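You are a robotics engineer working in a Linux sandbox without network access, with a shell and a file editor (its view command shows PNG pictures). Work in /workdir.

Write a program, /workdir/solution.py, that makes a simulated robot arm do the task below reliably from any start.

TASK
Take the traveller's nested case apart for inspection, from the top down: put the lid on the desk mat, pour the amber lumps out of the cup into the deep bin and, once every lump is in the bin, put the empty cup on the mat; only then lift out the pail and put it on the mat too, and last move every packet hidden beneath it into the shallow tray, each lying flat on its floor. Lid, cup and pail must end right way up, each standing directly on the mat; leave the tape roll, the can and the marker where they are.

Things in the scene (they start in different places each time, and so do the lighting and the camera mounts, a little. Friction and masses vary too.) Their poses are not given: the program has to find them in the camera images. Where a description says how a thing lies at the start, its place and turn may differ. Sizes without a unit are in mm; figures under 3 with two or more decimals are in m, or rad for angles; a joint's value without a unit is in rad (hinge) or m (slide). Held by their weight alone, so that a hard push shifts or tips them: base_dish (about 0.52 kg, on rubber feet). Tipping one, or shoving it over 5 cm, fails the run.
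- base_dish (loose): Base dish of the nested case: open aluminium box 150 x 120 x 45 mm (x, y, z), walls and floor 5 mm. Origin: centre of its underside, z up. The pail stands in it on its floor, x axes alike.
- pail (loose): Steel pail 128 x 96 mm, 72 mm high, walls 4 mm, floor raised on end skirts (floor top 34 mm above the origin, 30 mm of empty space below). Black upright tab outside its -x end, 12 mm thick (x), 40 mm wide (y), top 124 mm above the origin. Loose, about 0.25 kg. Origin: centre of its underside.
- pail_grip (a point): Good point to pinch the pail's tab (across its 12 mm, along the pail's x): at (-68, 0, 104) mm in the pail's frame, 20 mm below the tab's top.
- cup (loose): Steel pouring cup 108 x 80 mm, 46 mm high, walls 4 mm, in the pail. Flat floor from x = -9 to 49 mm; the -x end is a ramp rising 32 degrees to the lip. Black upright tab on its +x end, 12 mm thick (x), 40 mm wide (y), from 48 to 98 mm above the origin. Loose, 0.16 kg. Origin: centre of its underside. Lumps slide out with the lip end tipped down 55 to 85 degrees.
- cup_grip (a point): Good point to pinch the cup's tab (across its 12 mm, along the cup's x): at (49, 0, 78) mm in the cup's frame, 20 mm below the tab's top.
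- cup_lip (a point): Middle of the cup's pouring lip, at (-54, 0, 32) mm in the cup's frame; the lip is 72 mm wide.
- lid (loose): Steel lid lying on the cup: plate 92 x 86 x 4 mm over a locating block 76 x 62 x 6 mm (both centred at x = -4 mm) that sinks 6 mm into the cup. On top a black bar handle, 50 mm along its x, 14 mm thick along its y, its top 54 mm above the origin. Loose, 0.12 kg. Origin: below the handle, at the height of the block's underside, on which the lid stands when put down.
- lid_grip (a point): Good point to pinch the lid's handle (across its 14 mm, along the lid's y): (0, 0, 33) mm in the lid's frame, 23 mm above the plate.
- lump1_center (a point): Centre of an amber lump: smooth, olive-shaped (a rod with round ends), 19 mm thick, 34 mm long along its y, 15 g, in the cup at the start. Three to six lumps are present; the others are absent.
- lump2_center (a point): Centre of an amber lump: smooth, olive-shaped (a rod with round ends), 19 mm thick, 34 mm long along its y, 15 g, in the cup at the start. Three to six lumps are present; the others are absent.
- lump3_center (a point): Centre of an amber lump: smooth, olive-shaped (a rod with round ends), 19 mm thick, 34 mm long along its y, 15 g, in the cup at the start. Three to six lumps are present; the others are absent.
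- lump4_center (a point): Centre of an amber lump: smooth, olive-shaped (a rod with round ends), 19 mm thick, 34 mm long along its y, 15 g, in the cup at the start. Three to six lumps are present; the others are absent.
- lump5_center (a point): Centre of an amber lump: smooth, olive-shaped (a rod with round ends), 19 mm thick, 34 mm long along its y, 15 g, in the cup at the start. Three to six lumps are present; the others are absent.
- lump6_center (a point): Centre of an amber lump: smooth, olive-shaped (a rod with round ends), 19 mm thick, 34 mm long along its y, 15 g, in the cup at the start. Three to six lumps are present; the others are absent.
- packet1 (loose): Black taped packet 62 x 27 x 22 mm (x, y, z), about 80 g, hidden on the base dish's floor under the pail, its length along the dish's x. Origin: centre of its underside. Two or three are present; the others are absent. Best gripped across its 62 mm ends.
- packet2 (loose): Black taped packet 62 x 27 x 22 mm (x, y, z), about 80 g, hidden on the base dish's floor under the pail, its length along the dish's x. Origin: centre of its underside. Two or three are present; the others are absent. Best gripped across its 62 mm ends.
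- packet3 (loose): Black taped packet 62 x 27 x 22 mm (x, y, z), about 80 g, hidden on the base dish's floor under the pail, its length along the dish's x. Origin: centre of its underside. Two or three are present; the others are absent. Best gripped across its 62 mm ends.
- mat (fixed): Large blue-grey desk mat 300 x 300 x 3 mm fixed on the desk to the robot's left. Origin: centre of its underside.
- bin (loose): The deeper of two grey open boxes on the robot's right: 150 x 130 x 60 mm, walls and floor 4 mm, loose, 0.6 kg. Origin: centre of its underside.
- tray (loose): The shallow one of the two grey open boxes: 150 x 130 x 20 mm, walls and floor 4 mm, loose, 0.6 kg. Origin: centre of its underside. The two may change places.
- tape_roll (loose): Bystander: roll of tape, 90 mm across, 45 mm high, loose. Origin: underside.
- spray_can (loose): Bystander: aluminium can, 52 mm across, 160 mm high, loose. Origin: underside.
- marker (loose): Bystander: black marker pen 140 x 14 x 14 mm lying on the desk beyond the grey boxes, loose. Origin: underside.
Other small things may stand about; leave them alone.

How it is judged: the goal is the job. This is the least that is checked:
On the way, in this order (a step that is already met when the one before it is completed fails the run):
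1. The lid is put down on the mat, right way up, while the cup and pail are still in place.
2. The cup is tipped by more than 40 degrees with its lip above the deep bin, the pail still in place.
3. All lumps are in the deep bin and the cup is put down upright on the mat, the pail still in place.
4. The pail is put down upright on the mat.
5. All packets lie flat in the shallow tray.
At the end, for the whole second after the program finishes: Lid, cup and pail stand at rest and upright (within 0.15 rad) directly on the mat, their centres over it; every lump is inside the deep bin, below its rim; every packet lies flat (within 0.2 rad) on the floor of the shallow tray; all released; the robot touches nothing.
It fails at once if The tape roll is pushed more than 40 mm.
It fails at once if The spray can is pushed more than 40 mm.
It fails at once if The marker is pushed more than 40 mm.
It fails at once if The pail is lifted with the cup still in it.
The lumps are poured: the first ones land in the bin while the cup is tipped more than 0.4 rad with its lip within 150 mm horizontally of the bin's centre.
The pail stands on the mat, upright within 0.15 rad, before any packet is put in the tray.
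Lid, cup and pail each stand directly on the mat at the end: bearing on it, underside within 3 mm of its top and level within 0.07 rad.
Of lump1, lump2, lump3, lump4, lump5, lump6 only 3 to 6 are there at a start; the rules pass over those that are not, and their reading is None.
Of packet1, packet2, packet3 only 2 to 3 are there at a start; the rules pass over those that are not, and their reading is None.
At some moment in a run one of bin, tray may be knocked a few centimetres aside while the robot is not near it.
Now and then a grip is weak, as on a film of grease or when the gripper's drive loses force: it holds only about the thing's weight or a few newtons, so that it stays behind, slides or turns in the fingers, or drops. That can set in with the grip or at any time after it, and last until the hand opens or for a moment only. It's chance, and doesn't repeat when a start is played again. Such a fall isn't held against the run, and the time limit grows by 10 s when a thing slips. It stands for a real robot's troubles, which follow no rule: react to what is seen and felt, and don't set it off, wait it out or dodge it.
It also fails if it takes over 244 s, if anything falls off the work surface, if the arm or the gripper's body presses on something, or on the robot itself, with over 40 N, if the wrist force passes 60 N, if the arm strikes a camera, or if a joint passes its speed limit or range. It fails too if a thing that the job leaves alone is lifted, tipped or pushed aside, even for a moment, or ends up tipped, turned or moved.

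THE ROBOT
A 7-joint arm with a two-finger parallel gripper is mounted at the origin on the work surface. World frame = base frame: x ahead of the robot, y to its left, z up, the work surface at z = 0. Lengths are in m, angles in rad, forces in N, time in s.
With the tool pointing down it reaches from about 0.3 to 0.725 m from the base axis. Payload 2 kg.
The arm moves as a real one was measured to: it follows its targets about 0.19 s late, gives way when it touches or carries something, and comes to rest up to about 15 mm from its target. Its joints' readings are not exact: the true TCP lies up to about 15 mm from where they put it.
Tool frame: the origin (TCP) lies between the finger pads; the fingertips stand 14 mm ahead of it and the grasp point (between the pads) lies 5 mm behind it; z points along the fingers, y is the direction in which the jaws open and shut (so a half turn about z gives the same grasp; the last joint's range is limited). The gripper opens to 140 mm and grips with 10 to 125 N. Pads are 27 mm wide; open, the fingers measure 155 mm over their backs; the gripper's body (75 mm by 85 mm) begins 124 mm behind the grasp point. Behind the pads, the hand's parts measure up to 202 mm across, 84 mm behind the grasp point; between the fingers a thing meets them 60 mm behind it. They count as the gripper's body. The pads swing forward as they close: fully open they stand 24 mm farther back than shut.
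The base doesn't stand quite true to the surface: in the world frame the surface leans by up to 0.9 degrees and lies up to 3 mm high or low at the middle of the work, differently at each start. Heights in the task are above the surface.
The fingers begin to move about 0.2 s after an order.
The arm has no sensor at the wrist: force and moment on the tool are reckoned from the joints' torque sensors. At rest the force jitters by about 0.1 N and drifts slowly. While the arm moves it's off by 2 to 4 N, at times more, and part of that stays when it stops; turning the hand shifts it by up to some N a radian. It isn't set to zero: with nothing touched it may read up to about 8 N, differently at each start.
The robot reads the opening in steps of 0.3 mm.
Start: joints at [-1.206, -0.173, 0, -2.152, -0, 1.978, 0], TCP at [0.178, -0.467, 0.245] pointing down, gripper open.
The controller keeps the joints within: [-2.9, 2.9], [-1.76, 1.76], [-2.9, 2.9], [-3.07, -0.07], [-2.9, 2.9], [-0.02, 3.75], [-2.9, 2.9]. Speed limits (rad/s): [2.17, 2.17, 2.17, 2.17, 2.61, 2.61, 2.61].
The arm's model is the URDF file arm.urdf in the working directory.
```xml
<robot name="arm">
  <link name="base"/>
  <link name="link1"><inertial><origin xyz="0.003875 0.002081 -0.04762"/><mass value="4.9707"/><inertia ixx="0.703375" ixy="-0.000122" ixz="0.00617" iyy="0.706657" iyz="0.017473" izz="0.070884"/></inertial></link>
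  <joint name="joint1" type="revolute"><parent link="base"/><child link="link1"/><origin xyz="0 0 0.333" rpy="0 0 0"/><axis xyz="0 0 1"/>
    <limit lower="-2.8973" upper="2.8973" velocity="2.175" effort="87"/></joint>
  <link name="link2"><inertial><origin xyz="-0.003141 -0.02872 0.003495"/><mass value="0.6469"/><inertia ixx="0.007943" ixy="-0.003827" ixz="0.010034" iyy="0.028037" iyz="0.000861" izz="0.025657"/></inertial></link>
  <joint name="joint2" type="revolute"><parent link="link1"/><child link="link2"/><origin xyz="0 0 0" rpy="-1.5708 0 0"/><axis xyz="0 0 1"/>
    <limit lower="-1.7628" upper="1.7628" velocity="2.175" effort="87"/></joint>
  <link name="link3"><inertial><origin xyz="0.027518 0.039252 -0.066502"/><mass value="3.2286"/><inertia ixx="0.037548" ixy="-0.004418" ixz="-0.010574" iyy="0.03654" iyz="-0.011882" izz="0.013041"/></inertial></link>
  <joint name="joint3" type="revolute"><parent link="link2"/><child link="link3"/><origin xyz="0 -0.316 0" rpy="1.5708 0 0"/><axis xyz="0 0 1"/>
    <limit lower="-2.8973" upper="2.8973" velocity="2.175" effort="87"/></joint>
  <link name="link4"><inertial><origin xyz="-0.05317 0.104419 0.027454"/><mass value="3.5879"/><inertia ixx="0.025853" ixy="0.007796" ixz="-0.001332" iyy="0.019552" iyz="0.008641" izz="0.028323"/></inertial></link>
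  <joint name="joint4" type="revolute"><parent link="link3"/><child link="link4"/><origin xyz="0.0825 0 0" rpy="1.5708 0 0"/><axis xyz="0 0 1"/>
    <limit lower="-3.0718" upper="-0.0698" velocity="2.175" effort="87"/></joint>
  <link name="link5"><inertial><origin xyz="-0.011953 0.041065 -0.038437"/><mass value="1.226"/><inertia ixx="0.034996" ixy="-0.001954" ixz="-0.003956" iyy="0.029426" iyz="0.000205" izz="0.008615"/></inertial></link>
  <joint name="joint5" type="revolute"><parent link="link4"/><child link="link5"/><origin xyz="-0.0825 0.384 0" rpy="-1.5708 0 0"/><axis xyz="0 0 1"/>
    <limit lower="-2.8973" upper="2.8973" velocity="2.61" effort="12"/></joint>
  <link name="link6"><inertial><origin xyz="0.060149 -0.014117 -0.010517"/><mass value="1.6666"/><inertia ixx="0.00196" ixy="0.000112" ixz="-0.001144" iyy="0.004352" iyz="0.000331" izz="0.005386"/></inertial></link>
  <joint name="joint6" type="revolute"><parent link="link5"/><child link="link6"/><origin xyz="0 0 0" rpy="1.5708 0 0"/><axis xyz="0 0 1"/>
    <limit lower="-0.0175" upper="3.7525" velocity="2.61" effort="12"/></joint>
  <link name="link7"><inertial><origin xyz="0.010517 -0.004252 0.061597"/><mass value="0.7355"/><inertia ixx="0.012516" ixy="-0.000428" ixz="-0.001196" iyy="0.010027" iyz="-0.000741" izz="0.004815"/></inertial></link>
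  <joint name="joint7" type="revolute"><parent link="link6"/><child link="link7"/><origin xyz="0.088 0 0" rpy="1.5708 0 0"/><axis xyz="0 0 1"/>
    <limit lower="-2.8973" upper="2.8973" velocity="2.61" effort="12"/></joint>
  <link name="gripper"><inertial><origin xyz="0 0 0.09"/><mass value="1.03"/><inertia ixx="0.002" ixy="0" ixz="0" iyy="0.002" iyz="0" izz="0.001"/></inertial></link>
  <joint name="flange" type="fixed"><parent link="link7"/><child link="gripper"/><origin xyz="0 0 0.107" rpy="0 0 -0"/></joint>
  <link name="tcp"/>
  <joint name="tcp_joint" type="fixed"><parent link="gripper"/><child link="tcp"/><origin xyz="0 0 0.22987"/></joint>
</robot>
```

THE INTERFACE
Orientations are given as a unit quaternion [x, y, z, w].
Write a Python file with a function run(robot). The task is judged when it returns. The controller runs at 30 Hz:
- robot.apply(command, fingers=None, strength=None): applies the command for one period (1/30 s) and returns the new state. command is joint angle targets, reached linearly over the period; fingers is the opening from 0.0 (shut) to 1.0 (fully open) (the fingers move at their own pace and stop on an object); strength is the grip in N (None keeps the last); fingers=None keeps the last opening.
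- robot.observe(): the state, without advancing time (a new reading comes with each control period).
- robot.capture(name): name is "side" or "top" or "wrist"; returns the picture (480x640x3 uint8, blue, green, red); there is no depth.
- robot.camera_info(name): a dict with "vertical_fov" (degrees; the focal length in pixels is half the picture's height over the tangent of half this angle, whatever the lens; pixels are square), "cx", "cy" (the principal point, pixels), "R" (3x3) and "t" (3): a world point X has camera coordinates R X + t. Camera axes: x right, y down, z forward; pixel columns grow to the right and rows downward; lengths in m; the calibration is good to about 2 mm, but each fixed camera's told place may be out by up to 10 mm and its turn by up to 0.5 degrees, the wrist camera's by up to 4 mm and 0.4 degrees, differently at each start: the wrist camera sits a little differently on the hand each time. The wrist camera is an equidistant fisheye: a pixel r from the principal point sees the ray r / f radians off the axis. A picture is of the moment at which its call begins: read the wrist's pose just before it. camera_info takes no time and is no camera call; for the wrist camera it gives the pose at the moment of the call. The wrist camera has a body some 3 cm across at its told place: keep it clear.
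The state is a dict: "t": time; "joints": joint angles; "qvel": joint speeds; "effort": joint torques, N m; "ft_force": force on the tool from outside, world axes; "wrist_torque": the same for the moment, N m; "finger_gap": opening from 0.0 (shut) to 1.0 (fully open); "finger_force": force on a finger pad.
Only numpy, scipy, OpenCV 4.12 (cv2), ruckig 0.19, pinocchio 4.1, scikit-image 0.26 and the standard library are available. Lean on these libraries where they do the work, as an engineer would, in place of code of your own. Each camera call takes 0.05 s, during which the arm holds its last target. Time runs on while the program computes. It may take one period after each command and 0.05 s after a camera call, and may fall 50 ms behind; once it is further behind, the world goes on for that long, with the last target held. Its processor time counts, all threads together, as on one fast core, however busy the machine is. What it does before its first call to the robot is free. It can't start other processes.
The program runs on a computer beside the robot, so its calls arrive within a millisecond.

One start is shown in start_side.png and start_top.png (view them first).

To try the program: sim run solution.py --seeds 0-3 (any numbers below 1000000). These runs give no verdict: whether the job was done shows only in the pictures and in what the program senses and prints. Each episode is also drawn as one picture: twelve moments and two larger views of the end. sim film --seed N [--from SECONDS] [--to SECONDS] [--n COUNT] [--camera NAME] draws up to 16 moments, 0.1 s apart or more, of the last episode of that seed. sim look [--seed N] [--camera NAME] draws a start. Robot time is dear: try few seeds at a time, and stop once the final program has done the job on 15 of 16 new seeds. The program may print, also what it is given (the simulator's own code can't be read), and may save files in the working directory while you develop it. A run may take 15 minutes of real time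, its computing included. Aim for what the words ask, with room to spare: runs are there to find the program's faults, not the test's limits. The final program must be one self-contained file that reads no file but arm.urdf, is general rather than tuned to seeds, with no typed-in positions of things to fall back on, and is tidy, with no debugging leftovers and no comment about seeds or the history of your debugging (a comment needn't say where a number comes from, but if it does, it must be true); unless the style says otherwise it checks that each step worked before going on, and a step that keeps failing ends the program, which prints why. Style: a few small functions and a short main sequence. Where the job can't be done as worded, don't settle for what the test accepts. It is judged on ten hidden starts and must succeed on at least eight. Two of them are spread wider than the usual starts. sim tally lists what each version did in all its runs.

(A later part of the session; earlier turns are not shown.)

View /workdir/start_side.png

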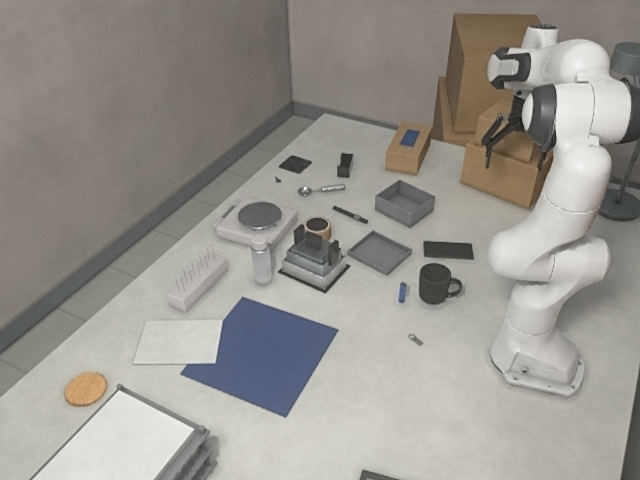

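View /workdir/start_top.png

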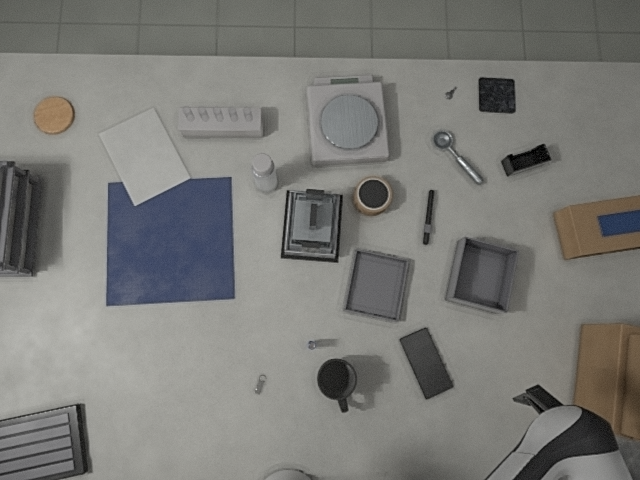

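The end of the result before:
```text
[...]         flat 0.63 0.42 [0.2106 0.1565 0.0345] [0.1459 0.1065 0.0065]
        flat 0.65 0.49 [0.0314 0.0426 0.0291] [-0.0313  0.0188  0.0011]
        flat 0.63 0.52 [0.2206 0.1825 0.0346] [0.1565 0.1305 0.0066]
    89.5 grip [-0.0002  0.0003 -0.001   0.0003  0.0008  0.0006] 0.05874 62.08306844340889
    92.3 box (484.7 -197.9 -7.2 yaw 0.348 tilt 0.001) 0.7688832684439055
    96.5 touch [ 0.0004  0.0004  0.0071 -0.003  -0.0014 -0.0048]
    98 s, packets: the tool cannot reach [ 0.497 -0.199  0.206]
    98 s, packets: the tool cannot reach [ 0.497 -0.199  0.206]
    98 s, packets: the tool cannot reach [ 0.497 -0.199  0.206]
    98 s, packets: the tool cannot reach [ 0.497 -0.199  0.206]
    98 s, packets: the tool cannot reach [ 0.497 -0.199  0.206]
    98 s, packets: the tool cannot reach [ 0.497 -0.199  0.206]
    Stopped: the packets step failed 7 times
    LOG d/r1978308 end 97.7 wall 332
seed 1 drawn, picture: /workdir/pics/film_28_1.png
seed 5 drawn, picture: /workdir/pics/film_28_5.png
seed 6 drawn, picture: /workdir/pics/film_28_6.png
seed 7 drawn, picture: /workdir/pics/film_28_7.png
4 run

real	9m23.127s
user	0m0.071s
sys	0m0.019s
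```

```bash
cd /workdir; cat > tr2.py <<'E'
exec(open('ld.py').read())
L=pickle.load(open('d/%s.pkl'%sys.argv[1],'rb'));a,b=map(float,sys.argv[2:4]);print(sys.argv[1:])
print(' | '.join('%.2f z%.0f g%.1f F%.1f fz%.1f'%(s['t'],forward(s['joints'])[2,3]*1000,s['finger_gap']*140,s['finger_force'],s['ft_force'][2]) for q,f,s in L['states'] if a<s['t']<b))
E
python tr2.py r1999871 92 94.3; python tr2.py r1967629 13.6 14.9; python tr2.py r1979507 35.6 37.8;python tr2.py r1979507 45.8 47;python tr2.py r1978308 78.2 79.2; python tr2.py r1967629 44.2 45.2
sim film --seed 6 --from 35.8 --to 38.2 --n 12 --camera wrist; sim film --seed 1 --from 92 --to 95 --n 12 --camera wrist
```

View /workdir/d/r1979507.jpg

```text
['r1999871', '92', '94.3']
92.01 z124 g59.1 F62.3 fz-1.9 | 92.04 z125 g59.1 F62.3 fz-1.4 | 92.08 z125 g59.1 F62.3 fz-2.1 | 92.11 z125 g59.1 F62.3 fz-1.9 | 92.14 z125 g59.1 F62.3 fz-2.6 | 92.17 z125 g59.1 F62.3 fz-1.9 | 92.21 z124 g59.1 F62.3 fz-1.7 | 92.24 z124 g59.1 F62.3 fz-1.9 | 92.28 z124 g59.1 F62.3 fz-0.7 | 92.31 z124 g59.1 F62.3 fz-0.9 | 92.34 z123 g59.1 F62.3 fz-0.8 | 92.38 z123 g59.1 F62.3 fz-1.3 | 92.41 z123 g59.1 F62.3 fz-1.1 | 92.44 z123 g59.1 F62.3 fz-1.3 | 92.47 z123 g59.1 F62.3 fz-1.4 | 92.51 z123 g59.1 F62.3 fz-1.6 | 92.54 z123 g59.1 F62.3 fz-1.4 | 92.58 z123 g59.1 F62.3 fz-1.5 | 92.61 z123 g59.1 F62.3 fz-1.6 | 92.64 z123 g59.1 F62.3 fz-1.5 | 92.67 z123 g59.1 F62.3 fz-1.5 | 92.94 z123 g59.1 F62.3 fz-1.7 | 92.97 z123 g59.1 F62.3 fz-1.8 | 93.01 z123 g59.1 F62.3 fz-1.8 | 93.04 z123 g59.1 F62.3 fz-1.7 | 93.08 z123 g59.1 F62.3 fz-1.7 | 93.11 z123 g59.1 F62.3 fz-1.5 | 93.14 z123 g62.0 F4.2 fz-1.6 | 93.17 z123 g62.4 F0.0 fz-0.7 | 93.21 z123 g62.7 F0.0 fz-0.4 | 93.24 z123 g62.7 F0.0 fz-0.8 | 93.28 z123 g62.7 F0.0 fz0.2 | 93.31 z122 g62.7 F0.0 fz-0.4 | 93.34 z122 g62.7 F0.0 fz-0.8 | 93.38 z122 g62.7 F0.0 fz0.4 | 93.41 z121 g62.7 F0.0 fz-0.4 | 93.44 z120 g62.7 F0.0 fz-1.4 | 93.47 z120 g62.7 F0.0 fz-1.7 | 93.51 z119 g62.7 F0.0 fz-1.7 | 93.54 z119 g62.7 F0.0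 fz-1.6 | 93.58 z119 g62.7 F0.0 fz-1.4 | 93.61 z119 g62.7 F0.0 fz-0.6 | 93.64 z119 g56.8 F0.0 fz0.5 | 93.67 z119 g48.5 F0.0 fz0.1 | 93.71 z119 g40.3 F0.0 fz0.1 | 93.74 z120 g32.0 F0.0 fz-0.5 | 93.78 z120 g23.4 F0.0 fz-1.2 | 93.81 z120 g15.2 F0.0 fz-0.1 | 93.84 z121 g6.9 F0.0 fz1.1 | 93.88 z121 g1.0 F0.0 fz0.6 | 93.91 z122 g6.9 F0.0 fz-0.9 | 93.94 z122 g14.8 F0.0 fz-1.3 | 93.97 z123 g23.1 F0.0 fz-0.7 | 94.01 z123 g31.7 F0.0 fz-0.7 | 94.04 z124 g39.9 F0.0 fz-0.5 | 94.08 z124 g48.2 F0.0 fz-0.3 | 94.11 z124 g56.4 F0.0 fz0.0 | 94.14 z124 g63.4 F0.0 fz0.1 | 94.17 z124 g64.3 F0.0 fz-0.0 | 94.21 z124 g64.3 F0.0 fz0.2 | 94.24 z123 g64.3 F0.0 fz0.1 | 94.28 z123 g64.3 F0.0 fz0.2
['r1967629', '13.6', '14.9']
13.61 z108 g12.5 F59.0 fz0.5 | 13.64 z108 g12.5 F59.0 fz0.9 | 13.68 z108 g12.5 F59.0 fz0.9 | 13.71 z108 g12.5 F59.0 fz0.6 | 13.74 z108 g12.5 F59.0 fz0.8 | 13.78 z108 g12.5 F59.1 fz0.6 | 13.81 z108 g12.5 F59.2 fz0.8 | 13.84 z108 g13.5 F23.7 fz-0.7 | 13.88 z108 g13.9 F10.5 fz-1.1 | 13.91 z108 g13.9 F8.4 fz-0.6 | 13.94 z108 g13.9 F7.8 fz-0.7 | 13.97 z108 g13.9 F7.7 fz-0.6 | 14.01 z108 g13.9 F7.7 fz-0.5 | 14.04 z108 g13.9 F7.7 fz-0.7 | 14.07 z108 g13.9 F7.6 fz-1.0 | 14.11 z108 g13.9 F7.6 fz-1.1 | 14.14 z108 g13.9 F7.6 fz-0.8 | 14.18 z108 g13.9 F7.6 fz-1.2 | 14.21 z108 g13.9 F7.6 fz-1.1 | 14.24 z108 g13.9 F7.6 fz-1.0 | 14.28 z108 g13.9 F7.6 fz-0.8 | 14.31 z108 g13.9 F7.6 fz-0.7 | 14.34 z108 g13.9 F7.6 fz-0.8 | 14.38 z108 g12.5 F62.6 fz0.7 | 14.41 z108 g12.5 F62.8 fz2.2 | 14.44 z108 g12.5 F62.6 fz-0.1 | 14.47 z108 g18.5 F0.0 fz-0.8 | 14.51 z108 g26.4 F0.0 fz-0.7 | 14.54 z108 g35.0 F0.0 fz-0.5 | 14.57 z108 g43.2 F0.0 fz-0.5 | 14.61 z108 g45.9 F0.0 fz-0.6 | 14.64 z108 g45.9 F0.0 fz-0.6 | 14.68 z108 g45.9 F0.0 fz-0.6 | 14.71 z108 g45.9 F0.0 fz-0.5 | 14.74 z108 g45.9 F0.0 fz-0.6 | 14.78 z108 g45.9 F0.0 fz-0.5 | 14.81 z108 g45.9 F0.0 fz-0.5 | 14.84 z108 g45.9 F0.0 fz-0.5 | 14.88 z108 g45.9 F0.0 fz-0.4
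['r1979507', '35.6', '37.8']
35.62 z171 g10.6 F58.4 fz-3.6 | 35.66 z171 g10.6 F58.4 fz-1.6 | 35.69 z171 g10.6 F58.4 fz-2.0 | 35.73 z172 g10.6 F58.4 fz-0.7 | 35.76 z172 g10.6 F58.4 fz-1.2 | 35.79 z172 g10.6 F58.4 fz-2.0 | 35.83 z173 g10.6 F58.4 fz-0.4 | 35.86 z173 g10.6 F58.4 fz-1.1 | 35.89 z173 g10.6 F58.4 fz-2.0 | 35.92 z173 g10.6 F58.4 fz-1.9 | 35.96 z173 g10.6 F58.4 fz-2.5 | 35.99 z173 g10.6 F58.4 fz-2.5 | 36.02 z173 g10.6 F58.4 fz-2.2 | 36.06 z174 g10.6 F58.4 fz-2.2 | 36.09 z174 g10.6 F58.4 fz-2.0 | 36.12 z174 g10.6 F58.4 fz-1.5 | 36.16 z174 g10.6 F58.4 fz-2.3 | 36.19 z175 g10.6 F58.4 fz-2.0 | 36.23 z175 g10.6 F58.4 fz-1.8 | 36.26 z175 g10.6 F58.4 fz-2.2 | 36.29 z175 g10.6 F58.4 fz-2.4 | 36.45 z175 g10.6 F58.4 fz-2.3 | 36.48 z175 g10.6 F58.4 fz-2.4 | 36.52 z175 g10.6 F58.4 fz-2.4 | 36.55 z175 g10.6 F58.4 fz-2.4 | 36.58 z175 g10.6 F58.4 fz-2.4 | 36.62 z175 g10.6 F58.4 fz-2.5 | 36.65 z175 g13.5 F0.0 fz-1.0 | 36.68 z176 g13.9 F0.1 fz-0.8 | 36.72 z176 g14.2 F0.0 fz-0.1 | 36.75 z176 g14.2 F0.7 fz0.1 | 36.78 z177 g14.2 F0.3 fz0.0 | 36.82 z177 g14.2 F0.1 fz-0.5 | 36.85 z177 g14.2 F0.1 fz-0.4 | 36.88 z177 g14.2 F0.1 fz-1.2 | 36.92 z177 g14.2 F0.1 fz0.0 | 36.95 z177 g14.2 F0.0 fz0.8 | 36.98 z177 g14.2 F0.0 fz0.1 | 37.02 z177 g14.2 F0.0 fz-0.2 | 37.05 z177 g14.2 F0.0 fz-0.7 | 37.08 z177 g14.2 F0.0 fz0.1 | 37.12 z177 g14.2 F0.0 fz-1.1 | 37.15 z177 g8.2 F0.0 fz0.1 | 37.18 z177 g1.3 F0.0 fz-0.4 | 37.22 z177 g0.0 F0.0 fz-0.7 | 37.25 z177 g0.0 F0.0 fz-0.9 | 37.28 z177 g0.0 F0.0 fz-1.2 | 37.32 z177 g0.0 F0.0 fz-1.5 | 37.35 z177 g0.0 F0.0 fz-0.8 | 37.38 z177 g0.0 F0.0 fz-1.6 | 37.42 z177 g5.9 F0.0 fz-1.2 | 37.45 z177 g14.2 F0.0 fz-0.0 | 37.48 z177 g17.2 F0.0 fz-0.1 | 37.52 z177 g17.2 F0.0 fz0.3 | 37.55 z177 g17.2 F0.0 fz0.1 | 37.58 z177 g17.2 F0.0 fz0.1 | 37.62 z177 g17.2 F0.0 fz0.4 | 37.65 z177 g17.2 F0.0 fz0.3 | 37.68 z177 g17.2 F0.0 fz0.6 | 37.72 z177 g17.2 F0.0 fz0.1 | 37.75 z177 g17.2 F0.0 fz-0.0 | 37.78 z177 g17.2 F0.0 fz-0.6
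['r1979507', '45.8', '47']
45.83 z140 g10.2 F59.3 fz4.4 | 45.87 z140 g10.2 F59.3 fz4.6 | 45.90 z140 g10.2 F59.3 fz4.3 | 45.93 z140 g10.2 F59.5 fz4.2 | 45.97 z140 g10.2 F59.4 fz4.1 | 46.00 z140 g10.9 F42.1 fz2.6 | 46.03 z140 g11.5 F17.1 fz2.2 | 46.07 z140 g11.5 F12.8 fz1.8 | 46.10 z140 g11.5 F11.8 fz1.9 | 46.13 z140 g11.5 F11.6 fz1.7 | 46.17 z140 g11.5 F11.5 fz1.8 | 46.20 z140 g11.5 F11.5 fz1.8 | 46.23 z140 g11.5 F11.5 fz1.7 | 46.27 z140 g11.5 F11.4 fz1.3 | 46.30 z140 g11.5 F11.4 fz0.9 | 46.33 z140 g11.5 F11.4 fz1.2 | 46.37 z140 g11.5 F11.3 fz1.2 | 46.40 z140 g11.5 F11.4 fz1.3 | 46.43 z140 g11.5 F11.4 fz1.5 | 46.47 z140 g11.5 F11.4 fz1.8 | 46.50 z140 g11.5 F11.4 fz1.8 | 46.53 z140 g11.5 F11.4 fz1.8 | 46.57 z140 g11.5 F11.4 fz1.9 | 46.60 z140 g11.5 F11.4 fz1.9 | 46.63 z140 g11.5 F11.4 fz1.9 | 46.67 z140 g17.5 F0.0 fz1.9 | 46.70 z140 g25.7 F0.0 fz1.9 | 46.73 z140 g34.0 F0.0 fz1.8 | 46.77 z140 g39.3 F0.0 fz1.9 | 46.80 z140 g39.9 F0.0 fz1.9 | 46.83 z140 g39.9 F0.0 fz1.9 | 46.87 z140 g39.9 F0.0 fz1.9 | 46.90 z140 g39.9 F0.0 fz1.8 | 46.93 z140 g39.9 F0.0 fz1.8 | 46.97 z140 g39.9 F0.0 fz1.8
['r1978308', '78.2', '79.2']
78.22 z59 g59.1 F61.8 fz-1.9 | 78.26 z64 g59.1 F61.8 fz-2.2 | 78.29 z68 g59.1 F61.8 fz-1.4 | 78.33 z73 g59.1 F61.0 fz-1.9 | 78.36 z77 g59.1 F61.0 fz-1.1 | 78.39 z81 g60.7 F26.9 fz-1.2 | 78.42 z86 g61.4 F10.2 fz-1.8 | 78.46 z90 g61.7 F7.7 fz-1.4 | 78.49 z93 g61.7 F6.9 fz-1.4 | 78.53 z97 g58.4 F67.5 fz-1.5 | 78.56 z100 g58.4 F67.5 fz-1.2 | 78.59 z103 g58.4 F67.5 fz-1.7 | 78.62 z105 g58.4 F67.5 fz-1.6 | 78.66 z106 g58.4 F67.5 fz-1.7 | 78.69 z106 g58.4 F67.5 fz-2.1 | 78.72 z106 g58.4 F67.5 fz-2.4 | 78.76 z106 g58.4 F67.5 fz-1.4 | 78.79 z105 g58.4 F67.5 fz-0.4 | 78.83 z103 g58.4 F67.5 fz-0.2 | 78.86 z101 g58.4 F67.5 fz0.1 | 78.89 z99 g58.4 F67.5 fz0.4 | 78.92 z96 g58.4 F67.5 fz0.9 | 78.96 z92 g58.4 F67.5 fz1.3 | 78.99 z88 g58.4 F67.5 fz0.5 | 79.03 z84 g58.4 F67.5 fz-0.0 | 79.06 z79 g62.0 F0.7 fz-0.1 | 79.09 z74 g62.4 F0.0 fz-0.1 | 79.12 z69 g62.7 F0.0 fz0.5 | 79.16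 z64 g62.7 F0.0 fz0.9 | 79.19 z59 g62.7 F0.0 fz1.6
['r1967629', '44.2', '45.2']
44.23 z172 g10.6 F58.4 fz-2.8 | 44.26 z172 g10.6 F58.4 fz-2.2 | 44.29 z172 g10.6 F58.4 fz-2.0 | 44.33 z172 g10.6 F58.4 fz-0.7 | 44.36 z172 g10.6 F58.4 fz-1.8 | 44.39 z172 g10.6 F58.4 fz-3.5 | 44.42 z172 g10.6 F58.4 fz-3.4 | 44.46 z172 g10.6 F58.4 fz-2.2 | 44.49 z172 g10.6 F58.4 fz-1.8 | 44.52 z172 g10.6 F58.4 fz-2.4 | 44.56 z172 g13.5 F0.0 fz-0.2 | 44.59 z172 g13.9 F0.1 fz0.9 | 44.62 z173 g14.2 F0.0 fz-0.4 | 44.66 z174 g14.2 F0.0 fz-3.0 | 44.69 z175 g14.2 F0.0 fz-3.7 | 44.73 z176 g14.2 F0.0 fz-2.1 | 44.76 z177 g14.2 F0.0 fz-1.8 | 44.79 z178 g14.2 F0.0 fz-1.0 | 44.83 z179 g14.2 F0.0 fz-0.1 | 44.86 z180 g14.2 F0.0 fz-0.9 | 44.89 z180 g14.2 F0.0 fz-0.9 | 44.92 z180 g14.2 F0.0 fz-1.0 | 44.96 z180 g14.2 F0.0 fz-1.1 | 44.99 z180 g14.2 F0.0 fz-1.2 | 45.02 z180 g14.2 F0.0 fz-0.2 | 45.06 z180 g14.2 F0.0 fz0.0 | 45.09 z179 g8.2 F0.0 fz-0.5 | 45.12 z179 g1.3 F0.0 fz0.5 | 45.16 z179 g0.0 F0.0 fz1.5 | 45.19 z178 g0.0 F0.0 fz1.4
picture: /workdir/pics/part_0_6.png
picture: /workdir/pics/part_1_1.png
```

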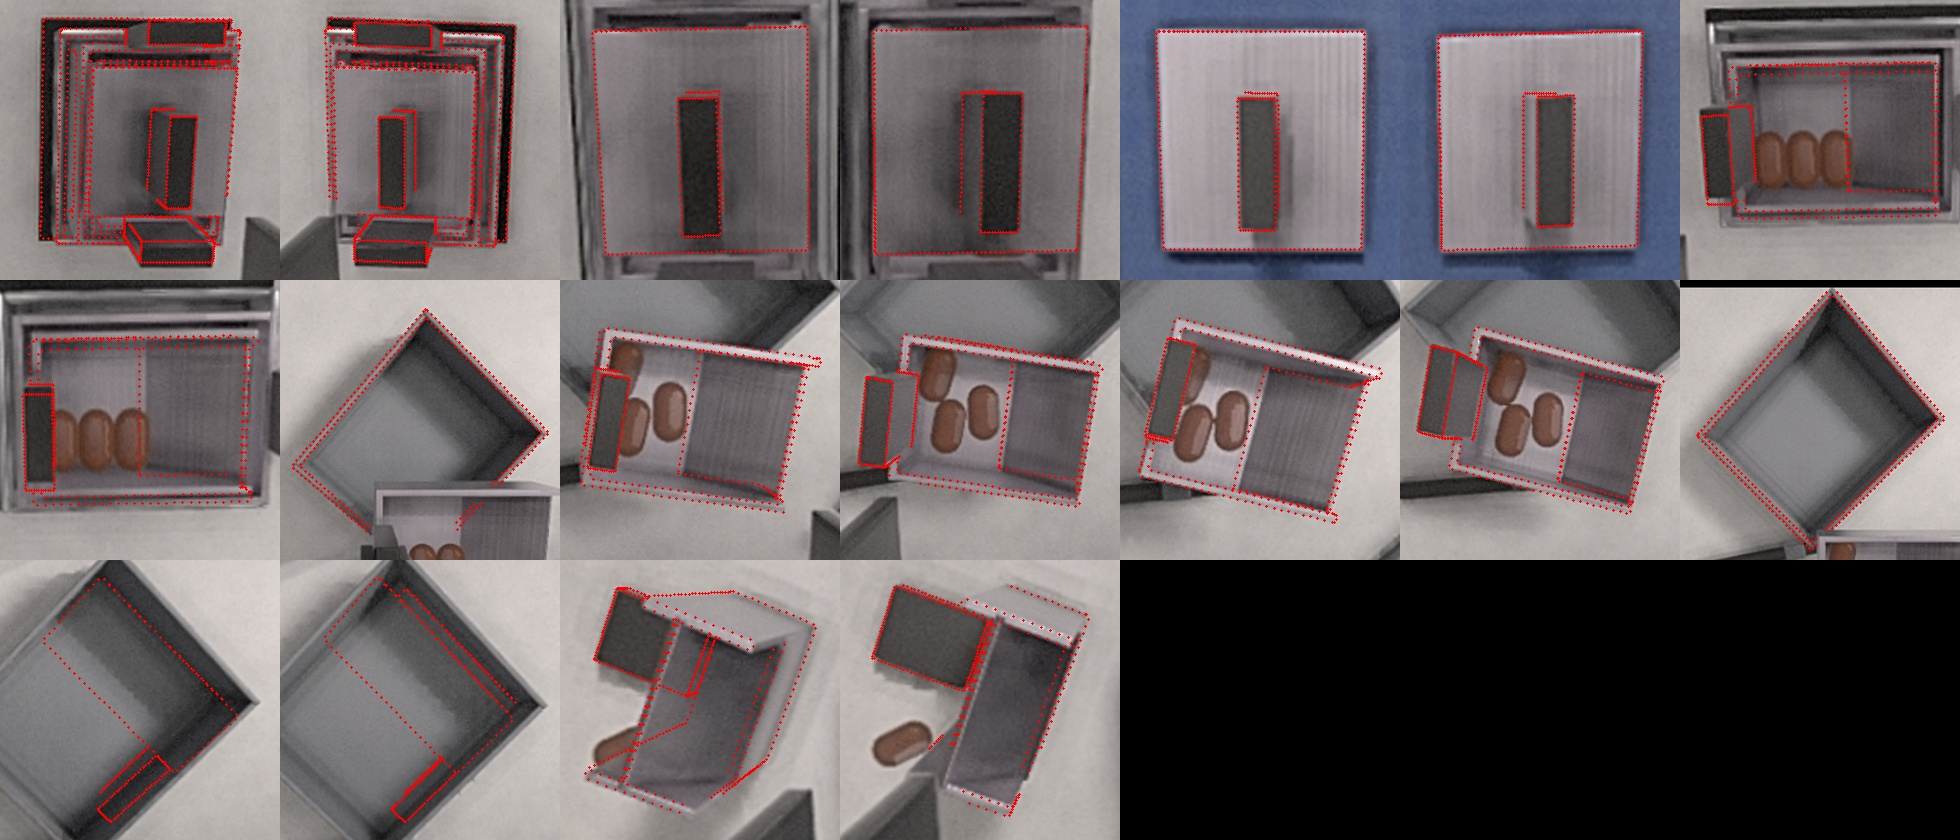

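View /workdir/d/r1999871.jpg

```bash
cd /workdir; cat > t13.py <<'E'
exec(open('ld.py').read())
ims=[]
for tag,ts in (('r1999871',(96.5,97.9)),('r1978308',(82.2,83.5)),('r1967629',(47.8,49.2))):
    L,V=views_of(tag,np.zeros(3));tt=np.array([s[3]['t'] for s in L['shots']])
    ims+=[V[abs(tt-t).argmin()].image for t in ts]
sheet(ims,2)
E
python t13.py
```

View /workdir/m.png

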